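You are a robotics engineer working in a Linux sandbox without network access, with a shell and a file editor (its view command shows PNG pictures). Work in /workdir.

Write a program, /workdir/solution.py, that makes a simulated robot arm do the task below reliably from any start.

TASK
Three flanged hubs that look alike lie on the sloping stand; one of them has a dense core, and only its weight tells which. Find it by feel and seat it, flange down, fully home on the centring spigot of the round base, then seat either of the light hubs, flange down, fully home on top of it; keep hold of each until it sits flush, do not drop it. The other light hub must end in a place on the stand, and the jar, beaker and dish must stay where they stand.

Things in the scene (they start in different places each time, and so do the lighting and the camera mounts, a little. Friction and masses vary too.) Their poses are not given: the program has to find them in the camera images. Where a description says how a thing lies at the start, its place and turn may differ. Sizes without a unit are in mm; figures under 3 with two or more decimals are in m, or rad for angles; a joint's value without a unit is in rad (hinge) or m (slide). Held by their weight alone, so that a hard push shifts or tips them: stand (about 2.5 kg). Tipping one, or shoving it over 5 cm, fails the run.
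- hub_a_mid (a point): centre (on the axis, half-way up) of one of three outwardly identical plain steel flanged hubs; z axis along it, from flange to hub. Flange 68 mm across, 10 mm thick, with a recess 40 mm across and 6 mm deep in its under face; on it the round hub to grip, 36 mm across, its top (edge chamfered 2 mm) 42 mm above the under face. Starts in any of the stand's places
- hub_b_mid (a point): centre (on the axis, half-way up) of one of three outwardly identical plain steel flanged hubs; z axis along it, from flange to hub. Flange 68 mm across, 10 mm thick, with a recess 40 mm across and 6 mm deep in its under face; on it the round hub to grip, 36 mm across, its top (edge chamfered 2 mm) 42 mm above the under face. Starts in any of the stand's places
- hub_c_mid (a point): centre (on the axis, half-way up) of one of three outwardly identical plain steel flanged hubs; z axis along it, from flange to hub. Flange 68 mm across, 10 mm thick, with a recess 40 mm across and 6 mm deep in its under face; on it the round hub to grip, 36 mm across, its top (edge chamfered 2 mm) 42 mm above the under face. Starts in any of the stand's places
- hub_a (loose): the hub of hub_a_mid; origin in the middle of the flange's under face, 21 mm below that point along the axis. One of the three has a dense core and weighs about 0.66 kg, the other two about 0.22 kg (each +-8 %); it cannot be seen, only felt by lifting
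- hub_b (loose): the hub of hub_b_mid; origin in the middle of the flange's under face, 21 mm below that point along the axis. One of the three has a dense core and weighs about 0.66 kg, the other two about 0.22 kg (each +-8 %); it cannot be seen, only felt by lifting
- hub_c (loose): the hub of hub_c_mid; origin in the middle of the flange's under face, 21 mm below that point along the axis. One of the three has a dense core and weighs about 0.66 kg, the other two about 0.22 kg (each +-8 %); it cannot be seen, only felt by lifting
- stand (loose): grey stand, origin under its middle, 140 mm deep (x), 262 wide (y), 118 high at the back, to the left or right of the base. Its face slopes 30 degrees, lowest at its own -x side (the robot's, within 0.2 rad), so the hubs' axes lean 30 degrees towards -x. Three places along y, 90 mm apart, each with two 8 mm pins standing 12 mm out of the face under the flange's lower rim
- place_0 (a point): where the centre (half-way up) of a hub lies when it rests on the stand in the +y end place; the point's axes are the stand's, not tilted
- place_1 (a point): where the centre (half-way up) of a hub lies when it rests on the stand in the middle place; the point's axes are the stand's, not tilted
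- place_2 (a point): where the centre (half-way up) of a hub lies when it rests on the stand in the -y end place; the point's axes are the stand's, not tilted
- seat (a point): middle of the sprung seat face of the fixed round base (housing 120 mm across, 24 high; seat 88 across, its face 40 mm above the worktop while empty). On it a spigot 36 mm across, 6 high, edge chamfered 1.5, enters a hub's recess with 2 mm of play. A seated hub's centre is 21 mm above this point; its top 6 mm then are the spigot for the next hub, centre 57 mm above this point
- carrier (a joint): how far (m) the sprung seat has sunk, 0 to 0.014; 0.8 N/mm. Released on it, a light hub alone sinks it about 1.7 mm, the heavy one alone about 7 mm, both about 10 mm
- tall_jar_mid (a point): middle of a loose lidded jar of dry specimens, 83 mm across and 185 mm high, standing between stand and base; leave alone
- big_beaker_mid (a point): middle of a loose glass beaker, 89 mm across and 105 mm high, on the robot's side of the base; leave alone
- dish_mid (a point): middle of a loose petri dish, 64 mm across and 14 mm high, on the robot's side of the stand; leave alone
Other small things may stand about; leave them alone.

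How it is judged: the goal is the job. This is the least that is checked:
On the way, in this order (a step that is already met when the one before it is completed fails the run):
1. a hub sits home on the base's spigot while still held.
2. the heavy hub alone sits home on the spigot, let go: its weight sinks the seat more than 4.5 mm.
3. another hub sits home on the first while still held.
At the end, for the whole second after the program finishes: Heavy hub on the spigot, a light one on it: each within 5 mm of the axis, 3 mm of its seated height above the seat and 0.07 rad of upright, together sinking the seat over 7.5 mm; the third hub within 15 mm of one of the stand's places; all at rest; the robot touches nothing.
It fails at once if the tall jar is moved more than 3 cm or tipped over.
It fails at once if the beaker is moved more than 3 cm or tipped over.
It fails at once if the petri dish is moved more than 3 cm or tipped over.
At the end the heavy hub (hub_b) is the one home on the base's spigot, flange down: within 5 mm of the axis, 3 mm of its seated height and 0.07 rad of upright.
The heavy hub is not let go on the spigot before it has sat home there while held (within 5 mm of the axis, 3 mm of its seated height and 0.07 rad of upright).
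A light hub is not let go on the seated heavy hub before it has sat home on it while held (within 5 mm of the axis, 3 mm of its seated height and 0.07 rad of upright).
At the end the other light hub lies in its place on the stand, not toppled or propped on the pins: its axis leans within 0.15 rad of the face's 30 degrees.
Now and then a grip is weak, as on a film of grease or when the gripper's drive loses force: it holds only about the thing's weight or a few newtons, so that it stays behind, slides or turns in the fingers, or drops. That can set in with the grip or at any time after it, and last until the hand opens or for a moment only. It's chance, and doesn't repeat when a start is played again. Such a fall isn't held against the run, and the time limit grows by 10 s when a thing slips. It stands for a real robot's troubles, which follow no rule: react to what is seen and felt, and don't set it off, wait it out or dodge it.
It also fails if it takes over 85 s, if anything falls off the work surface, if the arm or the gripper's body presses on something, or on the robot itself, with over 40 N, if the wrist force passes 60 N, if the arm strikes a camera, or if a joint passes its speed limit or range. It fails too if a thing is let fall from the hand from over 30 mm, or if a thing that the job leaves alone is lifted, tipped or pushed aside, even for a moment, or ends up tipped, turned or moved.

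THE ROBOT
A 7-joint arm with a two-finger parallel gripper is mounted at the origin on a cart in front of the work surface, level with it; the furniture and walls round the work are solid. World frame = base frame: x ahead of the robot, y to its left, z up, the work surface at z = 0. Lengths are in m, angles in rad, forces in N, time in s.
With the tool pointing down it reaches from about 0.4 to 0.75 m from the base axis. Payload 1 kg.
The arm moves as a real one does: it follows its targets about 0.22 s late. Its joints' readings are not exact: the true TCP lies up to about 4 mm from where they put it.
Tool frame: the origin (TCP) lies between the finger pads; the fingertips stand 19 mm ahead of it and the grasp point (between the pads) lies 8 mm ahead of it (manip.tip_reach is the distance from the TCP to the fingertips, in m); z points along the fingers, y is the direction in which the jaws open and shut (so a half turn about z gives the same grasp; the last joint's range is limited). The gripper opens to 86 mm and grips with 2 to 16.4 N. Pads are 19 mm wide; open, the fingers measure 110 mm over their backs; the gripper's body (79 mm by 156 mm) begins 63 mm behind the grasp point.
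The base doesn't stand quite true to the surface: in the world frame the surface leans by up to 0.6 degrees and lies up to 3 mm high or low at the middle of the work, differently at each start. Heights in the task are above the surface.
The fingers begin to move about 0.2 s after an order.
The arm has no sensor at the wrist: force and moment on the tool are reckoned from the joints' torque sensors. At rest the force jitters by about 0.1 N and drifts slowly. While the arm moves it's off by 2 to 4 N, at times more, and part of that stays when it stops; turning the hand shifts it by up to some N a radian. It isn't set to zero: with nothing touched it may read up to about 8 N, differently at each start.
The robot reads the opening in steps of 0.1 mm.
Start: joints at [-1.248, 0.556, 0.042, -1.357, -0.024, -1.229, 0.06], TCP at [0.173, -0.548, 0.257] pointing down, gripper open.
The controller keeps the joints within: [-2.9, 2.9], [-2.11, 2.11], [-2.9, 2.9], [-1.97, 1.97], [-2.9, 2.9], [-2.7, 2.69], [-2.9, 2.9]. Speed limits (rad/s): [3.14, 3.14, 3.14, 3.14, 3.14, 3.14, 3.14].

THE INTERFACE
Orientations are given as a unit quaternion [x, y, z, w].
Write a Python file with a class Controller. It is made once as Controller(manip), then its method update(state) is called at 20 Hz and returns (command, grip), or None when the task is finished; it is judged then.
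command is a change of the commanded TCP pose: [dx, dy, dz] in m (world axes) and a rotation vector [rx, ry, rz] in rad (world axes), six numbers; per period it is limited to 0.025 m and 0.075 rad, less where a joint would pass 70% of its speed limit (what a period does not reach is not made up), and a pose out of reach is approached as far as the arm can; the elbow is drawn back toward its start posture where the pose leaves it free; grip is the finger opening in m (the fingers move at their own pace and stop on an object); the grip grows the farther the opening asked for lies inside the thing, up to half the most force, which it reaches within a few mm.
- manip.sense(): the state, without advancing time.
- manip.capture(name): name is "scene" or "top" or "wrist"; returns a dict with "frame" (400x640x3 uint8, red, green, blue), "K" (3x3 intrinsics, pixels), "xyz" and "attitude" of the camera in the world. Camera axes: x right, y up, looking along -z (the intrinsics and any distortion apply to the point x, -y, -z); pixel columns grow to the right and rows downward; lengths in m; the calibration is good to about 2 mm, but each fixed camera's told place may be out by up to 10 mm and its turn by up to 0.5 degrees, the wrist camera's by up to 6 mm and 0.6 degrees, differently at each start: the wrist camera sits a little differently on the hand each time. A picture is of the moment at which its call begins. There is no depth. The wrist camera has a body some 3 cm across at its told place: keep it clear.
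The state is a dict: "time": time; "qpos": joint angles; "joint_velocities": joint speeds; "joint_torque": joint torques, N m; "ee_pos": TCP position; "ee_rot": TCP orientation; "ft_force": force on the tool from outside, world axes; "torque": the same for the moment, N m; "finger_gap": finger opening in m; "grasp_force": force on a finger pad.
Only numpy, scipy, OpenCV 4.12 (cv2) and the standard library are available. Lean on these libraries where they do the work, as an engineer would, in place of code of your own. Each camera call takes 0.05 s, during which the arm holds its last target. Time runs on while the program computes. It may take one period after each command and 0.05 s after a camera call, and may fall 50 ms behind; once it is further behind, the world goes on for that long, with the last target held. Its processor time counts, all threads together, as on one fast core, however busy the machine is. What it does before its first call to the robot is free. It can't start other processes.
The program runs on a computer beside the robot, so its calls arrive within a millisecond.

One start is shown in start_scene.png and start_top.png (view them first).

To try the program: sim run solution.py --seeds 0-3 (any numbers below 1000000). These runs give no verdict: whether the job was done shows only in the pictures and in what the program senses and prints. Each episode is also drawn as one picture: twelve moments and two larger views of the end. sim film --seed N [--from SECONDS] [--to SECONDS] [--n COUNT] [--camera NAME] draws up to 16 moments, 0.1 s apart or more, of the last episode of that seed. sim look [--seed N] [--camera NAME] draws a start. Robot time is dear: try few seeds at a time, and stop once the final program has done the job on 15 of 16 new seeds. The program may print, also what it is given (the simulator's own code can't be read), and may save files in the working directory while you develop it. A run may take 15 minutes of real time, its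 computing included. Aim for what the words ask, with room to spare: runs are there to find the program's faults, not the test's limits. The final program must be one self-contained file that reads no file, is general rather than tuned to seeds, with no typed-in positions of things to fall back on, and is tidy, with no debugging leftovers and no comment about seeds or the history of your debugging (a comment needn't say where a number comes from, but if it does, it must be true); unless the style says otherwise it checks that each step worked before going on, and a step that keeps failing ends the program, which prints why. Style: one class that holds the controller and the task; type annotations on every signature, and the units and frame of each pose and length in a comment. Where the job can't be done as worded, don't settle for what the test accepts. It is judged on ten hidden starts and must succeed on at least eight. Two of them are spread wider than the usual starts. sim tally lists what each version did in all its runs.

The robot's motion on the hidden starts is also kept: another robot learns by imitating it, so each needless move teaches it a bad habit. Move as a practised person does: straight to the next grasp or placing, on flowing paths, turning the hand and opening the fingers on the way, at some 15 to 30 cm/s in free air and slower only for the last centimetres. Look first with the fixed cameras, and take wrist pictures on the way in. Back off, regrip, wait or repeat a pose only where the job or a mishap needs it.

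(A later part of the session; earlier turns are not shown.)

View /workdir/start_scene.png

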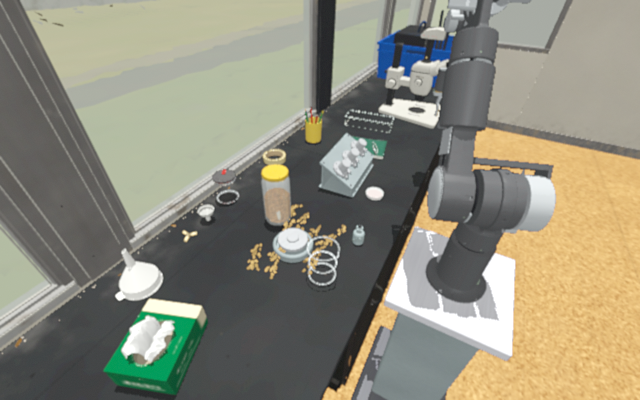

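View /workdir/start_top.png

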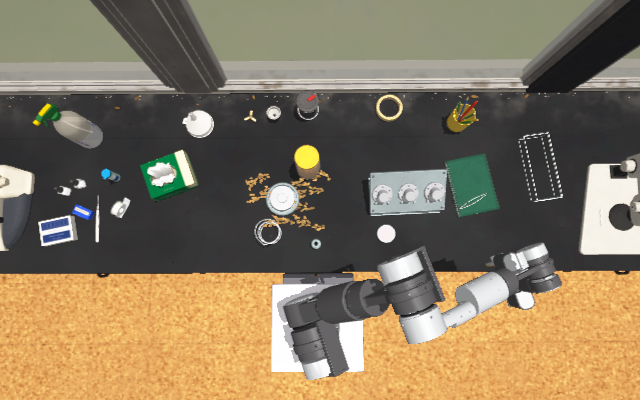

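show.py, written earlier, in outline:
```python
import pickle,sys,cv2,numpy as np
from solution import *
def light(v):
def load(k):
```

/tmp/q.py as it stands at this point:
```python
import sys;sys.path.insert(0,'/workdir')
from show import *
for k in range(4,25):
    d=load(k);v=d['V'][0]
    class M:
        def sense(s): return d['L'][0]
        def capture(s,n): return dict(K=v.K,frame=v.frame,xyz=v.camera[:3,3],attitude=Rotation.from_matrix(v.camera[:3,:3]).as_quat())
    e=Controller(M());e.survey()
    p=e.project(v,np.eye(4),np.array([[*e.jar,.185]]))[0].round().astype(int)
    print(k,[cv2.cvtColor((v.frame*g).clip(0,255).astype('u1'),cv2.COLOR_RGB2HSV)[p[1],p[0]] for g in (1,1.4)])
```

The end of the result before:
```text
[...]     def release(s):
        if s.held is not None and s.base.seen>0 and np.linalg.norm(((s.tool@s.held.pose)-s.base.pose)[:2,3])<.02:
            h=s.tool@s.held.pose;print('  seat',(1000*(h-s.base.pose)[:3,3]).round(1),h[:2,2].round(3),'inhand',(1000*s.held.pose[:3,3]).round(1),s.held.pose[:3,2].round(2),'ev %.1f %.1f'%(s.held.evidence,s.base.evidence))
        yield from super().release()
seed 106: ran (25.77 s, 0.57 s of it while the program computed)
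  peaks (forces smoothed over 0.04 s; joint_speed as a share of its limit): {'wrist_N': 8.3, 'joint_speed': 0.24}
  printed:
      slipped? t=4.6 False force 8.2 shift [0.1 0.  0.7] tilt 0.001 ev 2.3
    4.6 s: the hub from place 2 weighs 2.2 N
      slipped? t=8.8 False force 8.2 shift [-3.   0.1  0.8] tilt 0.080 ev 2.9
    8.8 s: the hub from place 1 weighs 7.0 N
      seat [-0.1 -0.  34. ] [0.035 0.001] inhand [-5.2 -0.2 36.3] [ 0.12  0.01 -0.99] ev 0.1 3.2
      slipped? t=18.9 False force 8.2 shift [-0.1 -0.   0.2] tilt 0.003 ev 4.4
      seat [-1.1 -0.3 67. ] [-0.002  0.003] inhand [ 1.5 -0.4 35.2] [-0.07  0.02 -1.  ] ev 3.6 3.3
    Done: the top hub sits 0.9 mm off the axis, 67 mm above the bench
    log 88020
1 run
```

```bash
cd /workdir && cat > /tmp/q.py <<'E'
import sys;sys.path.insert(0,'/workdir')
from show import *
import glob,re
G=np.array([0,0,.008])
for k in sorted(int(re.findall(r'\d+',f)[0]) for f in glob.glob('d/s*.pkl')):
    try: L=pickle.load(open(f'd/s{k}.pkl','rb'))['L']
    except Exception as e: print(k,e);continue
    segs=[];cur=[]
    for r in L:
        if r.get('held') is not None: cur.append(r)
        elif cur: segs.append(cur);cur=[]
    o=[]
    for s in segs:
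        h0=s[min(2,len(s)-1)]['held'];t0=s[0]['time']
        def m(h):
            p=np.linalg.inv(h0)@np.r_[G,1];return '%.2f/%.1f'%(np.arccos(min(1,h[:3,2]@h0[:3,2])),1000*np.linalg.norm((h@p)[:3]-G))
        a=[r for r in s if r['time']<t0+1.15][-1]
        o.append('[%.0fs f%.0f %s→%s]'%(s[-1]['time']-t0,a['grasp_force'],m(a['held']),m(s[-1]['held'])))
    print(k,*o)
E
python3 /tmp/q.py; cat ih.py; python3 ih.py 106 8 14
```

```text
4 [1s f8 0.00/6.0→0.00/6.0] [1s f8 0.00/0.1→0.00/0.1] [1s f8 0.00/0.0→0.00/0.0] [2s f8 0.18/0.9→0.18/0.9] [1s f8 0.01/0.2→0.01/0.2] [1s f9 0.00/0.0→0.00/0.0] [2s f8 0.01/0.2→0.01/0.2] [1s f8 0.00/0.1→0.00/0.1] [6s f8 0.02/0.3→0.02/0.6] [5s f8 0.00/0.1→0.08/1.0]
5 [2s f8 0.00/0.1→0.00/0.1] [1s f8 0.01/0.3→0.01/0.3] [5s f8 0.04/1.0→0.08/0.9] [5s f8 0.01/0.3→0.01/0.5]
6 [1s f8 0.06/23.4→0.06/23.4] [5s f8 0.01/1.0→0.06/1.2] [5s f8 0.00/0.4→0.01/0.6]
7 [6s f8 0.01/1.0→0.06/1.1] [4s f8 0.01/0.2→0.03/0.5]
8 [4s f8 0.02/0.6→0.03/0.7] [4s f8 0.01/0.4→0.02/0.7] [5s f8 0.00/0.1→0.02/0.2]
9 [1s f8 0.00/0.0→0.00/0.0] [1s f8 0.00/0.0→0.00/0.0] [2s f8 0.01/2.1→0.01/2.3] [1s f8 0.01/19.7→0.01/19.7] [4s f8 0.02/0.5→0.04/1.0] [5s f8 0.03/1.2→0.09/0.6]
10 [2s f8 0.00/0.7→0.00/0.7] [1s f8 0.00/0.3→0.00/0.3] [5s f8 0.01/0.6→0.02/1.1] [3s f8 0.00/0.1→0.07/0.8] [3s f8 0.00/0.3→0.01/0.3]
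11 [1s f8 0.00/1.0→0.00/1.0] [2s f8 0.10/4.9→0.10/4.9] [5s f8 0.00/0.7→0.06/1.6] [2s f8 0.00/0.3→0.03/0.6] [4s f8 0.01/0.0→0.01/0.2]
12 [1s f8 0.01/0.1→0.01/0.1] [1s f8 0.01/0.1→0.01/0.1] [2s f8 0.00/0.7→0.01/0.8] [5s f8 0.01/0.6→0.02/0.6] [5s f8 0.01/0.2→0.01/0.5]
13 [2s f8 0.00/0.0→0.00/0.0] [1s f8 0.00/0.0→0.00/0.0] [2s f8 0.01/0.7→0.02/0.6] [5s f8 0.00/0.1→0.01/0.7] [5s f8 0.00/0.6→0.03/1.0]
14 [2s f8 0.00/0.0→0.00/0.0] [1s f8 0.01/0.4→0.01/0.4] [1s f0 0.02/13.7→0.02/13.7] [5s f8 0.01/1.0→0.01/1.5] [4s f8 0.02/0.4→0.04/0.9]
15 [2s f8 0.00/0.3→0.01/0.3] [1s f8 0.00/15.9→0.00/15.9] [6s f8 0.02/0.5→0.03/0.6] [4s f8 0.01/0.1→0.01/0.4]
16 [1s f8 0.00/0.0→0.00/0.0] [6s f8 0.03/0.6→0.20/5.8] [4s f8 0.02/0.3→0.02/0.9] [2s f8 0.02/0.7→0.02/0.7]
17 [1s f8 0.00/0.3→0.00/0.3] [5s f8 0.01/0.4→0.01/0.6] [4s f8 0.00/0.1→0.02/0.2]
18 [1s f8 0.02/1.2→0.02/1.2] [2s f8 0.00/0.2→0.00/0.2] [5s f8 0.01/0.3→0.01/0.6] [4s f8 0.02/0.4→0.01/0.4]
19 [2s f8 0.00/0.0→0.00/0.0] [6s f8 0.00/0.2→0.03/0.5] [5s f8 0.00/1.5→0.02/2.5]
20 [1s f8 0.01/0.2→0.01/0.2] [5s f8 0.02/0.6→0.05/0.6] [4s f8 0.01/0.4→0.01/0.6]
21 [1s f8 0.03/13.5→0.03/13.5] [2s f8 0.00/0.1→0.00/0.1] [5s f8 0.01/0.5→0.01/31.9] [2s f8 0.01/0.8→0.01/0.8] [3s f8 0.01/0.2→0.02/10.1]
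22 [2s f8 0.00/0.1→0.00/0.1] [5s f8 0.01/1.2→0.16/29.2] [2s f8 0.02/0.6→0.02/0.6] [4s f8 0.01/0.1→0.01/0.9] [1s f8 0.04/11.3→0.04/11.3] [2s f8 0.01/1.3→0.01/1.3]
23 [2s f8 0.00/0.4→0.00/0.4] [1s f8 0.01/0.3→0.01/0.3] [5s f8 0.01/0.1→0.02/0.7] [3s f8 0.02/0.6→0.02/0.6] [4s f8 0.01/0.0→0.02/0.3]
24 [2s f8 0.00/0.3→0.00/0.3] [2s f8 0.00/0.1→0.00/0.1] [4s f8 0.03/0.9→0.08/29.8] [2s f8 0.06/1.1→0.06/1.1] [2s f9 0.01/10.8→0.01/10.8] [3s f8 0.00/0.1→0.02/0.7]
106 [2s f8 0.00/0.7→0.00/0.7] [6s f8 0.08/1.1→0.08/1.2] [5s f8 0.01/0.2→0.03/0.7]
from show import *
np.set_printoptions(precision=1,suppress=True,linewidth=170)
d=load(sys.argv[1]);t0,t1=map(float,sys.argv[2:4]);B=d['base'].pose[:3,3]
for l in d['L'][::4]:
    if t0<l['time']<t1 and l['held'] is not None:
        T=Controller.pose(l['ee_pos'],Rotation.from_quat(l['ee_rot']).as_matrix());h=T@l['held']
        print('%.1f'%l['time'],'hub',1000*(h[:3,3]-B),'ax',100*h[:2,2],'in',1000*l['held'][:3,3],'%.2f'%l['held'][0,2],'err',1000*(T-l['ref'])[:3,3],'F',l['ft_force'],'%.1f %.1f'%(l['grasp_force'],1000*l['finger_gap']))
8.0 hub [  -3.2 -476.5   78.6] ax [-50.6   0.4] in [-0.2 -0.1 36. ] -0.01 err [-0.2 -0.1 -0.6] F [-2.1 -2.2 -1.7] 8.2 35.8
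8.3 hub [  -3.2 -476.5   78.5] ax [-50.5   0.4] in [-0.2 -0.1 36. ] -0.01 err [ -2.2  -0.1 -11.4] F [-1.4 -1.6 -2.3] 8.2 35.8
8.5 hub [  -4.3 -475.8   80.3] ax [-49.7  -0.1] in [-0.2 -0.1 36. ] -0.01 err [ -5.    0.5 -20.1] F [ 0.9 -4.1 -9.2] 8.2 35.8
8.7 hub [  -1.4 -473.1   93.9] ax [-50.   -0.3] in [-0.2 -0.1 36. ] -0.01 err [-2.9  3.1 -9.7] F [-3.2 -0.8 -8. ] 8.2 35.8
9.1 hub [  -0.4 -476.3  101.7] ax [-43.6   0.2] in [-3.2  0.  36.7] 0.07 err [ 0.1  0.1 -4.9] F [-2.9 -3.7 -8.5] 8.2 35.8
9.3 hub [  -0.8 -476.2  107. ] ax [-43.1   0.1] in [-3.3  0.  36.7] 0.08 err [ -0.2   0.2 -28.4] F [-1.3 -1.6 -8.9] 8.2 35.8
9.6 hub [   0.  -476.4  139.1] ax [-43.3   0.3] in [-3.3  0.  36.7] 0.08 err [ -2.4 -12.5 -50.4] F [-2.9 -3.1 -7.5] 8.2 35.8
9.8 hub [   4.  -463.1  188.2] ax [-43.1   0.7] in [-3.3  0.  36.8] 0.08 err [ -9.7 -46.8 -23.8] F [-3.5 -4.9 -7. ] 8.2 35.8
10.0 hub [  11.2 -428.7  208.8] ax [-41.2   0.4] in [-3.3  0.  36.8] 0.08 err [-16.2 -73.3  -3.2] F [-1.9 -4.5 -7.2] 8.2 35.8
10.3 hub [  24.5 -368.8  219.2] ax [-37.4   0. ] in [-3.3  0.  36.8] 0.08 err [-13.9 -68.4   7.7] F [-2.6 -3.5 -6.8] 8.2 35.8
10.5 hub [  35.4 -305.6  217.6] ax [-30.9  -0.5] in [-3.3  0.  36.8] 0.08 err [ -6.1 -61.3   7. ] F [-3.4 -2.5 -7.3] 8.2 35.8
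10.8 hub [  39.3 -245.2  216.7] ax [-23.6  -0.5] in [-3.3  0.  36.8] 0.08 err [  4.8 -63.2   6.8] F [-1.  -0.6 -9. ] 8.2 35.8
11.0 hub [  33.2 -185.6  216.5] ax [-16.1  -0.2] in [-3.3  0.  36.8] 0.08 err [ 10.8 -65.3   7.1] F [-3.9 -3.3 -6.9] 8.2 35.8
11.2 hub [  25.2 -137.6  216.1] ax [-10.7  -0.1] in [-3.3  0.  36.8] 0.08 err [ 14. -79.   8.] F [-0.9 -3.3 -6.7] 8.2 35.8
11.5 hub [ 14.5 -74.4 214.7] ax [-5.4 -0.4] in [-3.3  0.  36.8] 0.08 err [ 11.6 -57.7  29.5] F [-2.6 -2.5 -6.3] 8.2 35.8
11.7 hub [  5.  -22.9 192.9] ax [-2.  -0.4] in [-3.3  0.  36.8] 0.08 err [  4.5 -23.8  56.9] F [-2.  -2.5 -5.8] 8.2 35.8
12.0 hub [  4.   -0.4 140. ] ax [-0.9 -0.3] in [-3.3  0.  36.8] 0.08 err [ 3.7 -2.  50.6] F [-3.  -1.8 -6.5] 8.2 35.8
12.2 hub [ 3.4  3.9 94.7] ax [-0.6 -0.4] in [-3.3  0.  36.8] 0.08 err [ 3.2  2.5 30. ] F [-1.6 -3.8 -7. ] 8.2 35.8
12.4 hub [ 1.6  3.7 71.7] ax [-0.3 -0.3] in [-3.3  0.  36.8] 0.08 err [ 1.6  2.6 18.4] F [-2.7 -2.1 -7. ] 8.2 35.8
12.7 hub [ 0.5  1.4 56.5] ax [-0.1  0.1] in [-3.3  0.  36.8] 0.08 err [0.6 0.5 6.9] F [-0.3 -3.4 -5.8] 8.2 35.8
12.9 hub [ 0.9  1.7 52.3] ax [-0.3  0.1] in [-3.3  0.  36.8] 0.08 err [0.9 0.8 8.8] F [-3.7 -1.5 -2.3] 8.2 35.8
13.1 hub [ 0.7  1.6 47.1] ax [-0.3  0.2] in [-3.3  0.  36.8] 0.08 err [0.7 0.8 9.6] F [-2.4 -1.2  0.8] 8.2 35.8
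13.3 hub [-0.2  1.2 40.5] ax [-0.1  0.3] in [-3.3  0.  36.8] 0.08 err [-0.1  0.5  8.5] F [-4.7 -2.8  4.7] 8.2 35.8
13.5 hub [ 1.7  0.6 34.7] ax [-0.5  0.3] in [-3.3  0.  36.8] 0.08 err [ 1.6 -0.2  2.7] F [-3.5 -2.2  3.7] 8.2 35.8
```

```bash
cd /workdir && cat show.py multi.py rh.py; python3 - <<'E'
from show import *
d=load(106)
for i,b0,h,ok,p in d['TR']:
    t=d['V'][i].time
    if b0.in_hand and 7.8<t<14.5: print(i,'%.2f'%t,ok,(1000*p[:3,3]).round(1),p[:3,2].round(3),'sd',np.sqrt(b0.cov.diagonal()).round(4))
E
```

```text
import pickle,sys,cv2,numpy as np
from solution import *
def light(v):
    r,g,b=cv2.split(v.frame);l=cv2.min(cv2.min(r,g),b);m=cv2.max(cv2.max(r,g),b);v.light=cv2.subtract(l,cv2.subtract(cv2.subtract(m,l),25)).astype('f4')
def load(k):
    d=pickle.load(open(f'd/s{k}.pkl','rb'))
    for v in d['V']:
        v.frame=cv2.imdecode(v.frame,1);light(v)
        if hasattr(v,'free'): v.free=cv2.imdecode(v.free,0)
    return d
def draw(d,i,S=1.5,crop=(100,540,60,380)):
    c=Controller(None);v=d['V'][i];im=cv2.resize(v.frame,None,fx=S,fy=S,interpolation=cv2.INTER_CUBIC)
    if hasattr(v,'free'):
        cs,_=cv2.findContours(255-v.free,cv2.RETR_LIST,cv2.CHAIN_APPROX_SIMPLE);cv2.polylines(im,[((x+.5)*S).astype('i4') for x in cs],True,(80,80,255),1)
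    T=[t for t in d['TR'] if t[0]==i]
    for n,(j,b,h,ok,pose) in enumerate(T):
        if b.in_hand and not ok and n>0: continue
        P=v.tool@pose if b.in_hand else pose
        pts=np.vstack([c.rims(p,30) for p in b.parts][:2])
        for x in c.project(v,P,pts): cv2.circle(im,tuple(((x+.5)*S*16-8).clip(-1e5,1e5).astype(int)),10,(0,220,0) if ok else (255,0,0),-1,cv2.LINE_AA,4)
        if len(b.parts[0])==2:
            for x in c.project(v,P,c.rims([(HOLE_CIRCLE,FLANGE_TOP)],6)): cv2.circle(im,tuple(((x+.5)*S*16-8).clip(-1e5,1e5).astype(int)),16,(255,0,255),-1,cv2.LINE_AA,4)
    im=im[int(crop[2]*S):int(crop[3]*S),int(crop[0]*S):int(crop[1]*S)].copy()
    cv2.putText(im,f'{i} t={v.time:.1f}',(5,18),0,.6,(255,255,0),2)
    return im
if __name__=='__main__':
    d=load(sys.argv[1])
    ts=np.array([v.time for v in d['V']])
    t0,t1=(float(sys.argv[2]),float(sys.argv[3])) if len(sys.argv)>2 else (1,1e3)
    n=int(sys.argv[4]) if len(sys.argv)>4 else 12
    ids=np.flatnonzero((ts>=t0)&(ts<=t1));ids=ids[np.linspace(0,len(ids)-1,min(n,len(ids))).round().astype(int)]
    I=[draw(d,i,1.3) for i in ids]
    while len(I)%3: I.append(I[0]*0)
    cv2.imwrite('d/W.png',np.vstack([np.hstack(I[i:i+3]) for i in range(0,len(I),3)])[...,::-1])
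from show import *
I=[]
for a in sys.argv[1:]:
    k,ts=a.split(':');d=load(k);T=np.array([v.time for v in d['V']])
    for t in ts.split(','): I.append(draw(d,int(abs(T-float(t)).argmin()),2,(150,450,90,330)))
while len(I)%3: I.append(I[0]*0)
cv2.imwrite('d/W.png',np.vstack([np.hstack(I[i:i+3]) for i in range(0,len(I),3)])[...,::-1])
from show import *
import glob,time
np.set_printoptions(precision=1,suppress=True,linewidth=170)
for k in sys.argv[1:]:
    d=load(k);c=Controller(None);first={}
    for t in d['TR']:
        if t[1].in_hand: first.setdefault(t[0],t[1])
    runs=[]
    for i in sorted(first):
        if not runs or i!=runs[-1][-1]+1: runs.append([])
        runs[-1].append(i)
    for r in runs:
        P=[];n=0;c.tool=d['V'][r[0]].tool;c.held=c.grasped(first[r[0]].pose,.001,.02);ev=[]
        for i in r:
            v=d['V'][i];c.tool=v.tool
            if v.gap<.0345: continue
            c.watch_held(v);P.append(np.r_[1000*c.held.pose[:3,3],1000*np.arctan2(c.held.pose[0,2],-c.held.pose[2,2])]);n+=c.held.seen!=v.time
        P=np.array(P)
        if len(sys.argv)<9 and len(P)>9 and np.ptp(P[:,3])>50: print(P[:,[0,2,3]].T)
        if len(P)>2 or np.ptp(P,axis=0)[:3].max()>1.5: print(k,'t %.1f'%d['V'][r[0]].time,len(P),'unseen',n,'ptp',np.ptp(P,axis=0),'last-median',P[-1]-np.median(P,0))
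19 8.02 True [-0.2 -0.1 36. ] [-0.007  0.006 -1.   ] sd [0.0011 0.001  0.0012 0.0089 0.0223 0.3003]
20 8.82 True [-1.3 -0.1 36.7] [ 0.01   0.004 -1.   ] sd [0.0004 0.0002 0.0007 0.0079 0.0207 0.0061]
20 8.82 True [-3.2  0.  36.7] [ 0.073  0.006 -0.997] sd [0.0042 0.0013 0.0038 0.0171 0.1212 0.3064]
20 8.82 True [-2.6  0.  37.3] [ 0.022  0.006 -1.   ] sd [0.0041 0.0013 0.0039 0.0796 0.1212 0.2964]
20 8.82 True [-3.8  0.  36. ] [ 0.133  0.005 -0.991] sd [0.0041 0.0013 0.0039 0.0756 0.1212 0.2974]
20 8.82 True [ 2.7  0.3 40.8] [-0.371  0.004 -0.929] sd [0.0039 0.0013 0.0041 0.1495 0.1212 0.268 ]
20 8.82 True [-4.6 -0.  34.6] [ 0.228  0.004 -0.974] sd [0.0039 0.0013 0.0041 0.1458 0.1212 0.27  ]
20 8.82 True [-3.  -0.  37.3] [ 0.045  0.008 -0.999] sd [0.0049 0.0013 0.0038 0.0171 0.1212 0.3064]
20 8.82 True [-2.2 -0.  37.9] [-0.015  0.009 -1.   ] sd [0.0048 0.0013 0.0038 0.0796 0.1212 0.2964]
20 8.82 True [-3.9 -0.  36.3] [ 0.132  0.007 -0.991] sd [0.0048 0.0013 0.004  0.0756 0.1212 0.2974]
20 8.82 True [ 2.3  0.1 42.1] [-0.377  0.005 -0.926] sd [0.0045 0.0013 0.0039 0.1495 0.1212 0.268 ]
20 8.82 True [-5.  -0.1 34.6] [ 0.258  0.005 -0.966] sd [0.0045 0.0013 0.0043 0.1458 0.1212 0.27  ]
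20 8.82 True [-2.9 -0.1 37.8] [ 0.027  0.011 -1.   ] sd [0.0056 0.0013 0.0039 0.0171 0.1212 0.3064]
20 8.82 True [-1.5 -0.  39. ] [-0.085  0.014 -0.996] sd [0.0055 0.0013 0.0038 0.0796 0.1212 0.2964]
20 8.82 True [-4.1 -0.1 36.4] [ 0.141  0.008 -0.99 ] sd [0.0055 0.0013 0.0042 0.0756 0.1212 0.2974]
20 8.82 False [ 5.2 -0.1 46.5] [-0.485  0.006 -0.874] sd [0.0053 0.0013 0.0038 0.1495 0.1212 0.268 ]
20 8.82 True [-5.3 -0.1 34.3] [ 0.297  0.008 -0.955] sd [0.0052 0.0013 0.0046 0.1458 0.1212 0.27  ]
20 8.82 True [-2.8 -0.1 38.2] [ 0.014  0.013 -1.   ] sd [0.0064 0.0013 0.0041 0.0171 0.1212 0.3064]
20 8.82 True [-0.8 -0.1 40.9] [-0.157  0.015 -0.988] sd [0.0063 0.0013 0.0038 0.0796 0.1212 0.2964]
20 8.82 False [-19.1  -0.1  55.8] [ 0.241  0.006 -0.971] sd [0.0063 0.0013 0.0044 0.0756 0.1212 0.2974]
20 8.82 False [ 1.2 -0.1 53.4] [-0.485  0.006 -0.874] sd [0.006  0.0013 0.0038 0.1495 0.1212 0.268 ]
20 8.82 False [-25.6  -0.1  53.2] [ 0.473  0.006 -0.881] sd [0.006  0.0013 0.0049 0.1458 0.1212 0.27  ]
21 9.14 True [-3.3  0.  36.7] [ 0.077  0.006 -0.997] sd [0.0007 0.0003 0.001  0.0146 0.0577 0.0074]
22 9.44 True [-3.3  0.  36.7] [ 0.077  0.005 -0.997] sd [0.0006 0.0002 0.0008 0.0131 0.046  0.0062]
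23 9.74 True [-3.3  0.  36.8] [ 0.077  0.005 -0.997] sd [0.0005 0.0002 0.0007 0.012  0.0396 0.0057]
24 10.04 False [-3.3  0.  36.8] [ 0.077  0.005 -0.997] sd [0.0005 0.0002 0.0006 0.0112 0.0354 0.0054]
24 10.04 False [-3.3  0.  36.8] [ 0.077  0.005 -0.997] sd [0.0042 0.0013 0.0038 0.029  0.1212 0.3055]
24 10.04 False [ 3.9  0.  36.7] [-0.172  0.005 -0.985] sd [0.0042 0.0013 0.0038 0.0554 0.1212 0.3018]
24 10.04 False [-10.3   0.   35.1] [ 0.321  0.005 -0.947] sd [0.0041 0.0013 0.004  0.0997 0.1212 0.2902]
24 10.04 False [10.9  0.  34.8] [-0.411  0.005 -0.912] sd [0.004  0.0013 0.004  0.1268 0.1212 0.2795]
24 10.04 False [-16.7   0.   31.7] [ 0.545  0.005 -0.838] sd [0.0037 0.0013 0.0043 0.1677 0.1212 0.257 ]
24 10.04 False [-7.1  0.  43.8] [ 0.077  0.005 -0.997] sd [0.0049 0.0013 0.0039 0.029  0.1212 0.3055]
24 10.04 False [ 0.1  0.  43.7] [-0.172  0.005 -0.985] sd [0.0049 0.0013 0.0038 0.0554 0.1212 0.3018]
24 10.04 False [-14.1   0.   42.1] [ 0.321  0.005 -0.947] sd [0.0048 0.0013 0.0042 0.0997 0.1212 0.2902]
24 10.04 False [ 7.1  0.  41.8] [-0.411  0.005 -0.912] sd [0.0047 0.0013 0.0039 0.1268 0.1212 0.2795]
24 10.04 False [-20.5   0.   38.7] [ 0.545  0.005 -0.838] sd [0.0044 0.0013 0.0045 0.1677 0.1212 0.257 ]
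24 10.04 False [-11.    0.   50.8] [ 0.077  0.005 -0.997] sd [0.0057 0.0013 0.004  0.029  0.1212 0.3055]
24 10.04 False [-3.8  0.  50.7] [-0.172  0.005 -0.985] sd [0.0057 0.0013 0.0038 0.0554 0.1212 0.3018]
24 10.04 False [-18.    0.   49.1] [ 0.321  0.005 -0.947] sd [0.0055 0.0013 0.0044 0.0997 0.1212 0.2902]
24 10.04 False [ 3.2  0.  48.9] [-0.411  0.005 -0.912] sd [0.0055 0.0013 0.0038 0.1268 0.1212 0.2795]
24 10.04 False [-24.4   0.   45.7] [ 0.545  0.005 -0.838] sd [0.0051 0.0013 0.0048 0.1677 0.1212 0.257 ]
24 10.04 False [-14.8  -0.   57.8] [ 0.077  0.005 -0.997] sd [0.0065 0.0013 0.0042 0.029  0.1212 0.3055]
24 10.04 False [-7.6 -0.  57.7] [-0.172  0.005 -0.985] sd [0.0064 0.0013 0.0039 0.0554 0.1212 0.3018]
24 10.04 False [-21.8  -0.   56.1] [ 0.321  0.005 -0.947] sd [0.0063 0.0013 0.0046 0.0997 0.1212 0.2902]
24 10.04 False [-0.6 -0.  55.9] [-0.411  0.005 -0.912] sd [0.0062 0.0013 0.0038 0.1268 0.1212 0.2795]
24 10.04 False [-28.2  -0.   52.7] [ 0.545  0.005 -0.838] sd [0.0059 0.0013 0.0051 0.1677 0.1212 0.257 ]
25 10.34 False [-3.3  0.  36.8] [ 0.077  0.005 -0.997] sd [0.0005 0.0002 0.0007 0.0112 0.0358 0.006 ]
25 10.34 False [-3.3  0.  36.8] [ 0.077  0.005 -0.997] sd [0.0041 0.0013 0.0039 0.029  0.1212 0.3055]
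25 10.34 False [ 3.9  0.  36.7] [-0.172  0.005 -0.985] sd [0.0041 0.0013 0.0039 0.0554 0.1212 0.3018]
25 10.34 False [-10.3   0.   35.1] [ 0.321  0.005 -0.947] sd [0.004  0.0013 0.0041 0.0997 0.1212 0.2902]
25 10.34 False [10.9  0.  34.8] [-0.411  0.005 -0.912] sd [0.0039 0.0013 0.0041 0.1268 0.1212 0.2795]
25 10.34 False [-16.7   0.   31.7] [ 0.545  0.005 -0.838] sd [0.0036 0.0013 0.0044 0.1677 0.1212 0.257 ]
25 10.34 False [-6.7  0.  44. ] [ 0.077  0.005 -0.997] sd [0.0049 0.0013 0.004  0.029  0.1212 0.3055]
25 10.34 False [ 0.5  0.  43.9] [-0.172  0.005 -0.985] sd [0.0049 0.0013 0.0039 0.0554 0.1212 0.3018]
25 10.34 False [-13.7   0.   42.3] [ 0.321  0.005 -0.947] sd [0.0047 0.0013 0.0042 0.0997 0.1212 0.2902]
25 10.34 False [ 7.5  0.  42. ] [-0.411  0.005 -0.912] sd [0.0047 0.0013 0.004  0.1268 0.1212 0.2795]
25 10.34 False [-20.1   0.   38.9] [ 0.545  0.005 -0.838] sd [0.0044 0.0013 0.0046 0.1677 0.1212 0.257 ]
25 10.34 False [-10.2   0.1  51.2] [ 0.077  0.005 -0.997] sd [0.0057 0.0013 0.0041 0.029  0.1212 0.3055]
25 10.34 False [-3.   0.1 51.1] [-0.172  0.005 -0.985] sd [0.0057 0.0013 0.0039 0.0554 0.1212 0.3018]
25 10.34 False [-17.2   0.1  49.5] [ 0.321  0.005 -0.947] sd [0.0055 0.0013 0.0044 0.0997 0.1212 0.2902]
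25 10.34 False [ 4.   0.1 49.3] [-0.411  0.005 -0.912] sd [0.0055 0.0013 0.0039 0.1268 0.1212 0.2795]
25 10.34 False [-23.6   0.1  46.1] [ 0.545  0.005 -0.838] sd [0.0051 0.0013 0.0048 0.1677 0.1212 0.257 ]
25 10.34 False [-13.6   0.1  58.4] [ 0.077  0.005 -0.997] sd [0.0065 0.0013 0.0042 0.029  0.1212 0.3055]
25 10.34 False [-6.4  0.1 58.3] [-0.172  0.005 -0.985] sd [0.0065 0.0013 0.004  0.0554 0.1212 0.3018]
25 10.34 False [-20.6   0.1  56.7] [ 0.321  0.005 -0.947] sd [0.0063 0.0013 0.0046 0.0997 0.1212 0.2902]
25 10.34 False [ 0.6  0.1 56.5] [-0.411  0.005 -0.912] sd [0.0063 0.0013 0.0039 0.1268 0.1212 0.2795]
25 10.34 False [-27.    0.1  53.3] [ 0.545  0.005 -0.838] sd [0.0059 0.0013 0.0051 0.1677 0.1212 0.257 ]
26 10.64 False [-3.3  0.  36.8] [ 0.077  0.005 -0.997] sd [0.0005 0.0002 0.0007 0.0112 0.0361 0.0065]
26 10.64 False [-3.3  0.  36.8] [ 0.077  0.005 -0.997] sd [0.004  0.0013 0.0041 0.029  0.1212 0.3055]
26 10.64 False [ 3.9  0.  36.7] [-0.172  0.005 -0.985] sd [0.004  0.0013 0.0041 0.0554 0.1212 0.3018]
26 10.64 False [-10.3   0.   35.1] [ 0.321  0.005 -0.947] sd [0.0038 0.0013 0.0042 0.0997 0.1212 0.2902]
26 10.64 False [10.9  0.  34.8] [-0.411  0.005 -0.912] sd [0.0038 0.0013 0.0042 0.1268 0.1212 0.2795]
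26 10.64 False [-16.7   0.   31.7] [ 0.545  0.005 -0.838] sd [0.0035 0.0013 0.0045 0.1677 0.1212 0.257 ]
26 10.64 False [-6.1  0.1 44.2] [ 0.077  0.005 -0.997] sd [0.0048 0.0013 0.0041 0.029  0.1212 0.3055]
26 10.64 False [ 1.1  0.1 44.2] [-0.172  0.005 -0.985] sd [0.0048 0.0013 0.004  0.0554 0.1212 0.3018]
26 10.64 False [-13.1   0.1  42.5] [ 0.321  0.005 -0.947] sd [0.0046 0.0013 0.0043 0.0997 0.1212 0.2902]
26 10.64 False [ 8.1  0.1 42.3] [-0.411  0.005 -0.912] sd [0.0046 0.0013 0.0042 0.1268 0.1212 0.2795]
26 10.64 False [-19.5   0.1  39.2] [ 0.545  0.005 -0.838] sd [0.0043 0.0013 0.0047 0.1677 0.1212 0.257 ]
26 10.64 False [-8.9  0.1 51.7] [ 0.077  0.005 -0.997] sd [0.0056 0.0013 0.0042 0.029  0.1212 0.3055]
26 10.64 False [-1.7  0.1 51.7] [-0.172  0.005 -0.985] sd [0.0056 0.0013 0.004  0.0554 0.1212 0.3018]
26 10.64 False [-15.9   0.1  50. ] [ 0.321  0.005 -0.947] sd [0.0054 0.0013 0.0045 0.0997 0.1212 0.2902]
26 10.64 False [ 5.3  0.1 49.8] [-0.411  0.005 -0.912] sd [0.0054 0.0013 0.0041 0.1268 0.1212 0.2795]
26 10.64 False [-22.3   0.1  46.6] [ 0.545  0.005 -0.838] sd [0.0051 0.0013 0.0048 0.1677 0.1212 0.257 ]
26 10.64 False [-11.7   0.1  59.2] [ 0.077  0.005 -0.997] sd [0.0065 0.0013 0.0043 0.029  0.1212 0.3055]
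26 10.64 False [-4.5  0.1 59.1] [-0.172  0.005 -0.985] sd [0.0065 0.0013 0.0041 0.0554 0.1212 0.3018]
26 10.64 False [-18.8   0.1  57.5] [ 0.321  0.005 -0.947] sd [0.0063 0.0013 0.0046 0.0997 0.1212 0.2902]
26 10.64 False [ 2.4  0.1 57.3] [-0.411  0.005 -0.912] sd [0.0063 0.0013 0.004  0.1268 0.1212 0.2795]
26 10.64 False [-25.1   0.1  54.1] [ 0.545  0.005 -0.838] sd [0.0059 0.0013 0.005  0.1677 0.1212 0.257 ]
27 10.94 False [-3.3  0.  36.8] [ 0.077  0.005 -0.997] sd [0.0005 0.0002 0.0007 0.0113 0.0365 0.007 ]
27 10.94 False [-3.3  0.  36.8] [ 0.077  0.005 -0.997] sd [0.0039 0.0013 0.0042 0.029  0.1212 0.3055]
27 10.94 False [ 3.9  0.  36.7] [-0.172  0.005 -0.985] sd [0.0039 0.0013 0.0042 0.0554 0.1212 0.3018]
27 10.94 False [-10.3   0.   35.1] [ 0.321  0.005 -0.947] sd [0.0037 0.0013 0.0043 0.0997 0.1212 0.2902]
27 10.94 False [10.9  0.  34.8] [-0.411  0.005 -0.912] sd [0.0037 0.0013 0.0043 0.1268 0.1212 0.2795]
27 10.94 False [-16.7   0.   31.7] [ 0.545  0.005 -0.838] sd [0.0034 0.0013 0.0046 0.1677 0.1212 0.257 ]
27 10.94 False [-5.4  0.  44.5] [ 0.077  0.005 -0.997] sd [0.0047 0.0013 0.0042 0.029  0.1212 0.3055]
27 10.94 False [ 1.8  0.  44.4] [-0.172  0.005 -0.985] sd [0.0047 0.0013 0.0041 0.0554 0.1212 0.3018]
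27 10.94 False [-12.4   0.   42.8] [ 0.321  0.005 -0.947] sd [0.0046 0.0013 0.0044 0.0997 0.1212 0.2902]
27 10.94 False [ 8.8  0.  42.5] [-0.411  0.005 -0.912] sd [0.0045 0.0013 0.0043 0.1268 0.1212 0.2795]
27 10.94 False [-18.8   0.   39.4] [ 0.545  0.005 -0.838] sd [0.0042 0.0013 0.0047 0.1677 0.1212 0.257 ]
27 10.94 False [-7.5 -0.  52.2] [ 0.077  0.005 -0.997] sd [0.0056 0.0013 0.0042 0.029  0.1212 0.3055]
27 10.94 False [-0.3 -0.  52.1] [-0.172  0.005 -0.985] sd [0.0056 0.0013 0.0041 0.0554 0.1212 0.3018]
27 10.94 False [-14.6  -0.   50.5] [ 0.321  0.005 -0.947] sd [0.0054 0.0013 0.0045 0.0997 0.1212 0.2902]
27 10.94 False [ 6.6 -0.  50.2] [-0.411  0.005 -0.912] sd [0.0054 0.0013 0.0042 0.1268 0.1212 0.2795]
27 10.94 False [-20.9  -0.   47.1] [ 0.545  0.005 -0.838] sd [0.005  0.0013 0.0048 0.1677 0.1212 0.257 ]
27 10.94 False [-9.7 -0.  59.9] [ 0.077  0.005 -0.997] sd [0.0065 0.0013 0.0043 0.029  0.1212 0.3055]
27 10.94 False [-2.5 -0.  59.8] [-0.172  0.005 -0.985] sd [0.0065 0.0013 0.0041 0.0554 0.1212 0.3018]
27 10.94 False [-16.7  -0.   58.2] [ 0.321  0.005 -0.947] sd [0.0063 0.0013 0.0046 0.0997 0.1212 0.2902]
27 10.94 False [ 4.5 -0.  58. ] [-0.411  0.005 -0.912] sd [0.0063 0.0013 0.0042 0.1268 0.1212 0.2795]
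27 10.94 False [-23.1  -0.   54.8] [ 0.545  0.005 -0.838] sd [0.0059 0.0013 0.005  0.1677 0.1212 0.257 ]
28 11.24 False [-3.3  0.  36.8] [ 0.077  0.005 -0.997] sd [0.0006 0.0002 0.0008 0.0113 0.0368 0.0075]
28 11.24 False [-3.3  0.  36.8] [ 0.077  0.005 -0.997] sd [0.0038 0.0013 0.0042 0.029  0.1212 0.3055]
28 11.24 False [ 3.9  0.  36.7] [-0.172  0.005 -0.985] sd [0.0038 0.0013 0.0042 0.0554 0.1212 0.3018]
28 11.24 False [-10.3   0.   35.1] [ 0.321  0.005 -0.947] sd [0.0037 0.0013 0.0044 0.0997 0.1212 0.2902]
28 11.24 False [10.9  0.  34.8] [-0.411  0.005 -0.912] sd [0.0036 0.0013 0.0044 0.1268 0.1212 0.2795]
28 11.24 False [-16.7   0.   31.7] [ 0.545  0.005 -0.838] sd [0.0033 0.0013 0.0047 0.1677 0.1212 0.257 ]
28 11.24 False [-4.8  0.  44.6] [ 0.077  0.005 -0.997] sd [0.0047 0.0013 0.0042 0.029  0.1212 0.3055]
28 11.24 False [ 2.5  0.  44.5] [-0.172  0.005 -0.985] sd [0.0047 0.0013 0.0042 0.0554 0.1212 0.3018]
28 11.24 False [-11.8   0.   42.9] [ 0.321  0.005 -0.947] sd [0.0045 0.0013 0.0044 0.0997 0.1212 0.2902]
28 11.24 False [ 9.4  0.  42.7] [-0.411  0.005 -0.912] sd [0.0045 0.0013 0.0044 0.1268 0.1212 0.2795]
28 11.24 False [-18.1   0.   39.5] [ 0.545  0.005 -0.838] sd [0.0041 0.0013 0.0047 0.1677 0.1212 0.257 ]
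28 11.24 False [-6.2  0.  52.5] [ 0.077  0.005 -0.997] sd [0.0056 0.0013 0.0043 0.029  0.1212 0.3055]
28 11.24 False [ 1.   0.  52.4] [-0.172  0.005 -0.985] sd [0.0056 0.0013 0.0042 0.0554 0.1212 0.3018]
28 11.24 False [-13.2   0.   50.8] [ 0.321  0.005 -0.947] sd [0.0054 0.0013 0.0045 0.0997 0.1212 0.2902]
28 11.24 False [ 8.   0.  50.5] [-0.411  0.005 -0.912] sd [0.0054 0.0013 0.0043 0.1268 0.1212 0.2795]
28 11.24 False [-19.6   0.   47.4] [ 0.545  0.005 -0.838] sd [0.005  0.0013 0.0048 0.1677 0.1212 0.257 ]
28 11.24 False [-7.7 -0.  60.4] [ 0.077  0.005 -0.997] sd [0.0065 0.0013 0.0043 0.029  0.1212 0.3055]
28 11.24 False [-0.5 -0.  60.3] [-0.172  0.005 -0.985] sd [0.0065 0.0013 0.0042 0.0554 0.1212 0.3018]
28 11.24 False [-14.7  -0.   58.6] [ 0.321  0.005 -0.947] sd [0.0063 0.0013 0.0046 0.0997 0.1212 0.2902]
28 11.24 False [ 6.5 -0.  58.4] [-0.411  0.005 -0.912] sd [0.0063 0.0013 0.0043 0.1268 0.1212 0.2795]
28 11.24 False [-21.1  -0.   55.3] [ 0.545  0.005 -0.838] sd [0.0059 0.0013 0.0049 0.1677 0.1212 0.257 ]
29 11.54 False [-3.3  0.  36.8] [ 0.077  0.005 -0.997] sd [0.0006 0.0002 0.0008 0.0113 0.0372 0.0079]
29 11.54 False [-3.3  0.  36.8] [ 0.077  0.005 -0.997] sd [0.0038 0.0013 0.0043 0.029  0.1212 0.3055]
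29 11.54 False [ 3.9  0.  36.7] [-0.172  0.005 -0.985] sd [0.0038 0.0013 0.0043 0.0554 0.1212 0.3018]
29 11.54 False [-10.3   0.   35.1] [ 0.321  0.005 -0.947] sd [0.0036 0.0013 0.0044 0.0997 0.1212 0.2902]
29 11.54 False [10.9  0.  34.8] [-0.411  0.005 -0.912] sd [0.0036 0.0013 0.0044 0.1268 0.1212 0.2795]
29 11.54 False [-16.7   0.   31.7] [ 0.545  0.005 -0.838] sd [0.0033 0.0013 0.0047 0.1677 0.1212 0.257 ]
29 11.54 False [-4.3  0.  44.7] [ 0.077  0.005 -0.997] sd [0.0047 0.0013 0.0043 0.029  0.1212 0.3055]
29 11.54 False [ 2.9  0.  44.6] [-0.172  0.005 -0.985] sd [0.0047 0.0013 0.0043 0.0554 0.1212 0.3018]
29 11.54 False [-11.3   0.   43. ] [ 0.321  0.005 -0.947] sd [0.0045 0.0013 0.0045 0.0997 0.1212 0.2902]
29 11.54 False [ 9.9  0.  42.8] [-0.411  0.005 -0.912] sd [0.0045 0.0013 0.0044 0.1268 0.1212 0.2795]
29 11.54 False [-17.7   0.   39.6] [ 0.545  0.005 -0.838] sd [0.0041 0.0013 0.0047 0.1677 0.1212 0.257 ]
29 11.54 False [-5.3  0.  52.6] [ 0.077  0.005 -0.997] sd [0.0056 0.0013 0.0043 0.029  0.1212 0.3055]
29 11.54 False [ 1.9  0.  52.6] [-0.172  0.005 -0.985] sd [0.0056 0.0013 0.0043 0.0554 0.1212 0.3018]
29 11.54 False [-12.3   0.   50.9] [ 0.321  0.005 -0.947] sd [0.0054 0.0013 0.0045 0.0997 0.1212 0.2902]
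29 11.54 False [ 8.9  0.  50.7] [-0.411  0.005 -0.912] sd [0.0054 0.0013 0.0044 0.1268 0.1212 0.2795]
29 11.54 False [-18.7   0.   47.5] [ 0.545  0.005 -0.838] sd [0.005  0.0013 0.0048 0.1677 0.1212 0.257 ]
29 11.54 False [-6.3  0.  60.6] [ 0.077  0.005 -0.997] sd [0.0065 0.0013 0.0043 0.029  0.1212 0.3055]
29 11.54 False [ 1.   0.  60.5] [-0.172  0.005 -0.985] sd [0.0065 0.0013 0.0042 0.0554 0.1212 0.3018]
29 11.54 False [-13.3   0.   58.9] [ 0.321  0.005 -0.947] sd [0.0063 0.0013 0.0045 0.0997 0.1212 0.2902]
29 11.54 False [ 7.9  0.  58.6] [-0.411  0.005 -0.912] sd [0.0063 0.0013 0.0044 0.1268 0.1212 0.2795]
29 11.54 False [-19.7   0.   55.5] [ 0.545  0.005 -0.838] sd [0.0059 0.0013 0.0049 0.1677 0.1212 0.257 ]
30 11.84 False [-3.3  0.  36.8] [ 0.077  0.005 -0.997] sd [0.0006 0.0002 0.0008 0.0113 0.0375 0.0083]
30 11.84 False [-3.3  0.  36.8] [ 0.077  0.005 -0.997] sd [0.0038 0.0013 0.0043 0.029  0.1212 0.3055]
30 11.84 False [ 3.9  0.  36.7] [-0.172  0.005 -0.985] sd [0.0038 0.0013 0.0043 0.0554 0.1212 0.3018]
30 11.84 False [-10.3   0.   35.1] [ 0.321  0.005 -0.947] sd [0.0036 0.0013 0.0044 0.0997 0.1212 0.2902]
30 11.84 False [10.9  0.  34.8] [-0.411  0.005 -0.912] sd [0.0036 0.0013 0.0045 0.1268 0.1212 0.2795]
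30 11.84 False [-16.7   0.   31.7] [ 0.545  0.005 -0.838] sd [0.0032 0.0013 0.0047 0.1677 0.1212 0.257 ]
30 11.84 False [-4.   0.  44.7] [ 0.077  0.005 -0.997] sd [0.0047 0.0013 0.0043 0.029  0.1212 0.3055]
30 11.84 False [ 3.2  0.  44.6] [-0.172  0.005 -0.985] sd [0.0047 0.0013 0.0043 0.0554 0.1212 0.3018]
30 11.84 False [-11.   0.  43.] [ 0.321  0.005 -0.947] sd [0.0045 0.0013 0.0045 0.0997 0.1212 0.2902]
30 11.84 False [10.2  0.  42.8] [-0.411  0.005 -0.912] sd [0.0045 0.0013 0.0044 0.1268 0.1212 0.2795]
30 11.84 False [-17.4   0.   39.6] [ 0.545  0.005 -0.838] sd [0.0041 0.0013 0.0047 0.1677 0.1212 0.257 ]
30 11.84 False [-4.7 -0.  52.7] [ 0.077  0.005 -0.997] sd [0.0056 0.0013 0.0043 0.029  0.1212 0.3055]
30 11.84 False [ 2.5 -0.  52.6] [-0.172  0.005 -0.985] sd [0.0056 0.0013 0.0043 0.0554 0.1212 0.3018]
30 11.84 False [-11.7  -0.   51. ] [ 0.321  0.005 -0.947] sd [0.0054 0.0013 0.0045 0.0997 0.1212 0.2902]
30 11.84 False [ 9.5 -0.  50.8] [-0.411  0.005 -0.912] sd [0.0054 0.0013 0.0044 0.1268 0.1212 0.2795]
30 11.84 False [-18.1  -0.   47.6] [ 0.545  0.005 -0.838] sd [0.005  0.0013 0.0048 0.1677 0.1212 0.257 ]
30 11.84 False [-5.4 -0.  60.7] [ 0.077  0.005 -0.997] sd [0.0065 0.0013 0.0043 0.029  0.1212 0.3055]
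30 11.84 False [ 1.8 -0.  60.6] [-0.172  0.005 -0.985] sd [0.0065 0.0013 0.0043 0.0554 0.1212 0.3018]
30 11.84 False [-12.5  -0.   59. ] [ 0.321  0.005 -0.947] sd [0.0063 0.0013 0.0045 0.0997 0.1212 0.2902]
30 11.84 False [ 8.8 -0.  58.7] [-0.411  0.005 -0.912] sd [0.0063 0.0013 0.0044 0.1268 0.1212 0.2795]
30 11.84 False [-18.8  -0.   55.6] [ 0.545  0.005 -0.838] sd [0.0059 0.0013 0.0048 0.1677 0.1212 0.257 ]
31 12.14 False [-3.3  0.  36.8] [ 0.077  0.005 -0.997] sd [0.0006 0.0002 0.0008 0.0113 0.0378 0.0087]
31 12.14 False [-3.3  0.  36.8] [ 0.077  0.005 -0.997] sd [0.0038 0.0013 0.0043 0.029  0.1212 0.3055]
31 12.14 False [ 3.9  0.  36.7] [-0.172  0.005 -0.985] sd [0.0038 0.0013 0.0043 0.0554 0.1212 0.3018]
31 12.14 False [-10.3   0.   35.1] [ 0.321  0.005 -0.947] sd [0.0036 0.0013 0.0044 0.0997 0.1212 0.2902]
31 12.14 False [10.9  0.  34.8] [-0.411  0.005 -0.912] sd [0.0036 0.0013 0.0045 0.1268 0.1212 0.2795]
31 12.14 False [-16.7   0.   31.7] [ 0.545  0.005 -0.838] sd [0.0032 0.0013 0.0047 0.1677 0.1212 0.257 ]
31 12.14 False [-4.   0.  44.7] [ 0.077  0.005 -0.997] sd [0.0047 0.0013 0.0043 0.029  0.1212 0.3055]
31 12.14 False [ 3.3  0.  44.7] [-0.172  0.005 -0.985] sd [0.0047 0.0013 0.0043 0.0554 0.1212 0.3018]
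31 12.14 False [-11.   0.  43.] [ 0.321  0.005 -0.947] sd [0.0045 0.0013 0.0045 0.0997 0.1212 0.2902]
31 12.14 False [10.2  0.  42.8] [-0.411  0.005 -0.912] sd [0.0045 0.0013 0.0044 0.1268 0.1212 0.2795]
31 12.14 False [-17.4   0.   39.6] [ 0.545  0.005 -0.838] sd [0.0041 0.0013 0.0047 0.1677 0.1212 0.257 ]
31 12.14 False [-4.6  0.  52.7] [ 0.077  0.005 -0.997] sd [0.0056 0.0013 0.0043 0.029  0.1212 0.3055]
31 12.14 False [ 2.6  0.  52.6] [-0.172  0.005 -0.985] sd [0.0056 0.0013 0.0043 0.0554 0.1212 0.3018]
31 12.14 False [-11.7   0.   51. ] [ 0.321  0.005 -0.947] sd [0.0054 0.0013 0.0045 0.0997 0.1212 0.2902]
31 12.14 False [ 9.6  0.  50.8] [-0.411  0.005 -0.912] sd [0.0054 0.0013 0.0044 0.1268 0.1212 0.2795]
31 12.14 False [-18.    0.   47.6] [ 0.545  0.005 -0.838] sd [0.005  0.0013 0.0048 0.1677 0.1212 0.257 ]
31 12.14 False [-5.3 -0.  60.7] [ 0.077  0.005 -0.997] sd [0.0065 0.0013 0.0043 0.029  0.1212 0.3055]
31 12.14 False [ 1.9 -0.  60.6] [-0.172  0.005 -0.985] sd [0.0065 0.0013 0.0043 0.0554 0.1212 0.3018]
31 12.14 False [-12.3  -0.   59. ] [ 0.321  0.005 -0.947] sd [0.0063 0.0013 0.0045 0.0997 0.1212 0.2902]
31 12.14 False [ 8.9 -0.  58.7] [-0.411  0.005 -0.912] sd [0.0063 0.0013 0.0044 0.1268 0.1212 0.2795]
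31 12.14 False [-18.7  -0.   55.6] [ 0.545  0.005 -0.838] sd [0.0059 0.0013 0.0048 0.1677 0.1212 0.257 ]
32 12.44 False [-3.3  0.  36.8] [ 0.077  0.005 -0.997] sd [0.0007 0.0002 0.0009 0.0114 0.0382 0.0091]
32 12.44 False [-3.3  0.  36.8] [ 0.077  0.005 -0.997] sd [0.0038 0.0013 0.0043 0.029  0.1212 0.3055]
32 12.44 False [ 3.9  0.  36.7] [-0.172  0.005 -0.985] sd [0.0038 0.0013 0.0043 0.0554 0.1212 0.3018]
32 12.44 False [-10.3   0.   35.1] [ 0.321  0.005 -0.947] sd [0.0036 0.0013 0.0044 0.0997 0.1212 0.2902]
32 12.44 False [10.9  0.  34.8] [-0.411  0.005 -0.912] sd [0.0036 0.0013 0.0045 0.1268 0.1212 0.2795]
32 12.44 False [-16.7   0.   31.7] [ 0.545  0.005 -0.838] sd [0.0032 0.0013 0.0047 0.1677 0.1212 0.257 ]
32 12.44 False [-3.9  0.  44.7] [ 0.077  0.005 -0.997] sd [0.0047 0.0013 0.0043 0.029  0.1212 0.3055]
32 12.44 False [ 3.3  0.  44.7] [-0.172  0.005 -0.985] sd [0.0047 0.0013 0.0043 0.0554 0.1212 0.3018]
32 12.44 False [-10.9   0.   43. ] [ 0.321  0.005 -0.947] sd [0.0045 0.0013 0.0045 0.0997 0.1212 0.2902]
32 12.44 False [10.3  0.  42.8] [-0.411  0.005 -0.912] sd [0.0044 0.0013 0.0044 0.1268 0.1212 0.2795]
32 12.44 False [-17.3   0.   39.6] [ 0.545  0.005 -0.838] sd [0.0041 0.0013 0.0047 0.1677 0.1212 0.257 ]
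32 12.44 False [-4.6 -0.  52.7] [ 0.077  0.005 -0.997] sd [0.0056 0.0013 0.0043 0.029  0.1212 0.3055]
32 12.44 False [ 2.7 -0.  52.6] [-0.172  0.005 -0.985] sd [0.0056 0.0013 0.0043 0.0554 0.1212 0.3018]
32 12.44 False [-11.6  -0.   51. ] [ 0.321  0.005 -0.947] sd [0.0054 0.0013 0.0045 0.0997 0.1212 0.2902]
32 12.44 False [ 9.6 -0.  50.8] [-0.411  0.005 -0.912] sd [0.0054 0.0013 0.0044 0.1268 0.1212 0.2795]
32 12.44 False [-18.   -0.   47.6] [ 0.545  0.005 -0.838] sd [0.005  0.0013 0.0048 0.1677 0.1212 0.257 ]
32 12.44 False [-5.2 -0.  60.7] [ 0.077  0.005 -0.997] sd [0.0065 0.0013 0.0043 0.029  0.1212 0.3055]
32 12.44 False [ 2.  -0.  60.6] [-0.172  0.005 -0.985] sd [0.0065 0.0013 0.0043 0.0554 0.1212 0.3018]
32 12.44 False [-12.2  -0.   59. ] [ 0.321  0.005 -0.947] sd [0.0063 0.0013 0.0045 0.0997 0.1212 0.2902]
32 12.44 False [ 9.  -0.  58.7] [-0.411  0.005 -0.912] sd [0.0063 0.0013 0.0044 0.1268 0.1212 0.2795]
32 12.44 False [-18.6  -0.   55.6] [ 0.545  0.005 -0.838] sd [0.0059 0.0013 0.0048 0.1677 0.1212 0.257 ]
33 13.64 True [-5.2 -0.2 36.3] [ 0.117  0.006 -0.993] sd [0.0007 0.0002 0.0009 0.0114 0.0385 0.0094]
33 13.64 True [-7.4  0.  37.7] [ 0.189  0.004 -0.982] sd [0.0038 0.0013 0.0043 0.029  0.1212 0.3055]
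33 13.64 True [-6.5 -0.1 39.2] [ 0.098  0.004 -0.995] sd [0.0038 0.0013 0.0043 0.0554 0.1212 0.3018]
33 13.64 True [-8.   0.  36.7] [ 0.258  0.006 -0.966] sd [0.0036 0.0013 0.0044 0.0997 0.1212 0.2902]
33 13.64 True [10.7 -2.8 32.1] [-0.527 -0.009 -0.85 ] sd [0.0036 0.0013 0.0045 0.1268 0.1212 0.2795]
33 13.64 True [-8.4 -0.  36.2] [ 0.309  0.009 -0.951] sd [0.0032 0.0013 0.0047 0.1677 0.1212 0.257 ]
33 13.64 True [-7.5 -0.1 39.3] [ 0.157  0.003 -0.988] sd [0.0047 0.0013 0.0043 0.029  0.1212 0.3055]
33 13.64 True [-5.9 -0.2 40.8] [ 0.032  0.003 -0.999] sd [0.0047 0.0013 0.0043 0.0554 0.1212 0.3018]
33 13.64 True [-8.2 -0.  37.4] [ 0.257  0.005 -0.966] sd [0.0045 0.0013 0.0045 0.0997 0.1212 0.2902]
33 13.64 True [-1.9 -0.8 41.1] [-0.174  0.007 -0.985] sd [0.0045 0.0013 0.0044 0.1268 0.1212 0.2795]
33 13.64 True [-8.7 -0.  35.9] [ 0.341  0.008 -0.94 ] sd [0.0041 0.0013 0.0047 0.1677 0.1212 0.257 ]
33 13.64 False [-4.6 -0.1 52.7] [ 0.077  0.005 -0.997] sd [0.0056 0.0013 0.0043 0.029  0.1212 0.3055]
33 13.64 False [ 2.6 -0.1 52.6] [-0.172  0.005 -0.985] sd [0.0056 0.0013 0.0043 0.0554 0.1212 0.3018]
33 13.64 False [-11.6  -0.1  51. ] [ 0.321  0.005 -0.947] sd [0.0054 0.0013 0.0045 0.0997 0.1212 0.2902]
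33 13.64 False [ 9.6 -0.1 50.8] [-0.411  0.005 -0.912] sd [0.0054 0.0013 0.0044 0.1268 0.1212 0.2795]
33 13.64 False [-18.   -0.1  47.6] [ 0.545  0.005 -0.838] sd [0.005  0.0013 0.0048 0.1677 0.1212 0.257 ]
33 13.64 False [-5.2 -0.1 60.7] [ 0.077  0.005 -0.997] sd [0.0065 0.0013 0.0043 0.029  0.1212 0.3055]
33 13.64 False [ 2.  -0.1 60.6] [-0.172  0.005 -0.985] sd [0.0065 0.0013 0.0043 0.0554 0.1212 0.3018]
33 13.64 False [-12.3  -0.1  59. ] [ 0.321  0.005 -0.947] sd [0.0063 0.0013 0.0045 0.0997 0.1212 0.2902]
33 13.64 False [ 8.9 -0.1 58.7] [-0.411  0.005 -0.912] sd [0.0063 0.0013 0.0044 0.1268 0.1212 0.2795]
33 13.64 False [-18.6  -0.1  55.6] [ 0.545  0.005 -0.838] sd [0.0059 0.0013 0.0048 0.1677 0.1212 0.257 ]
```

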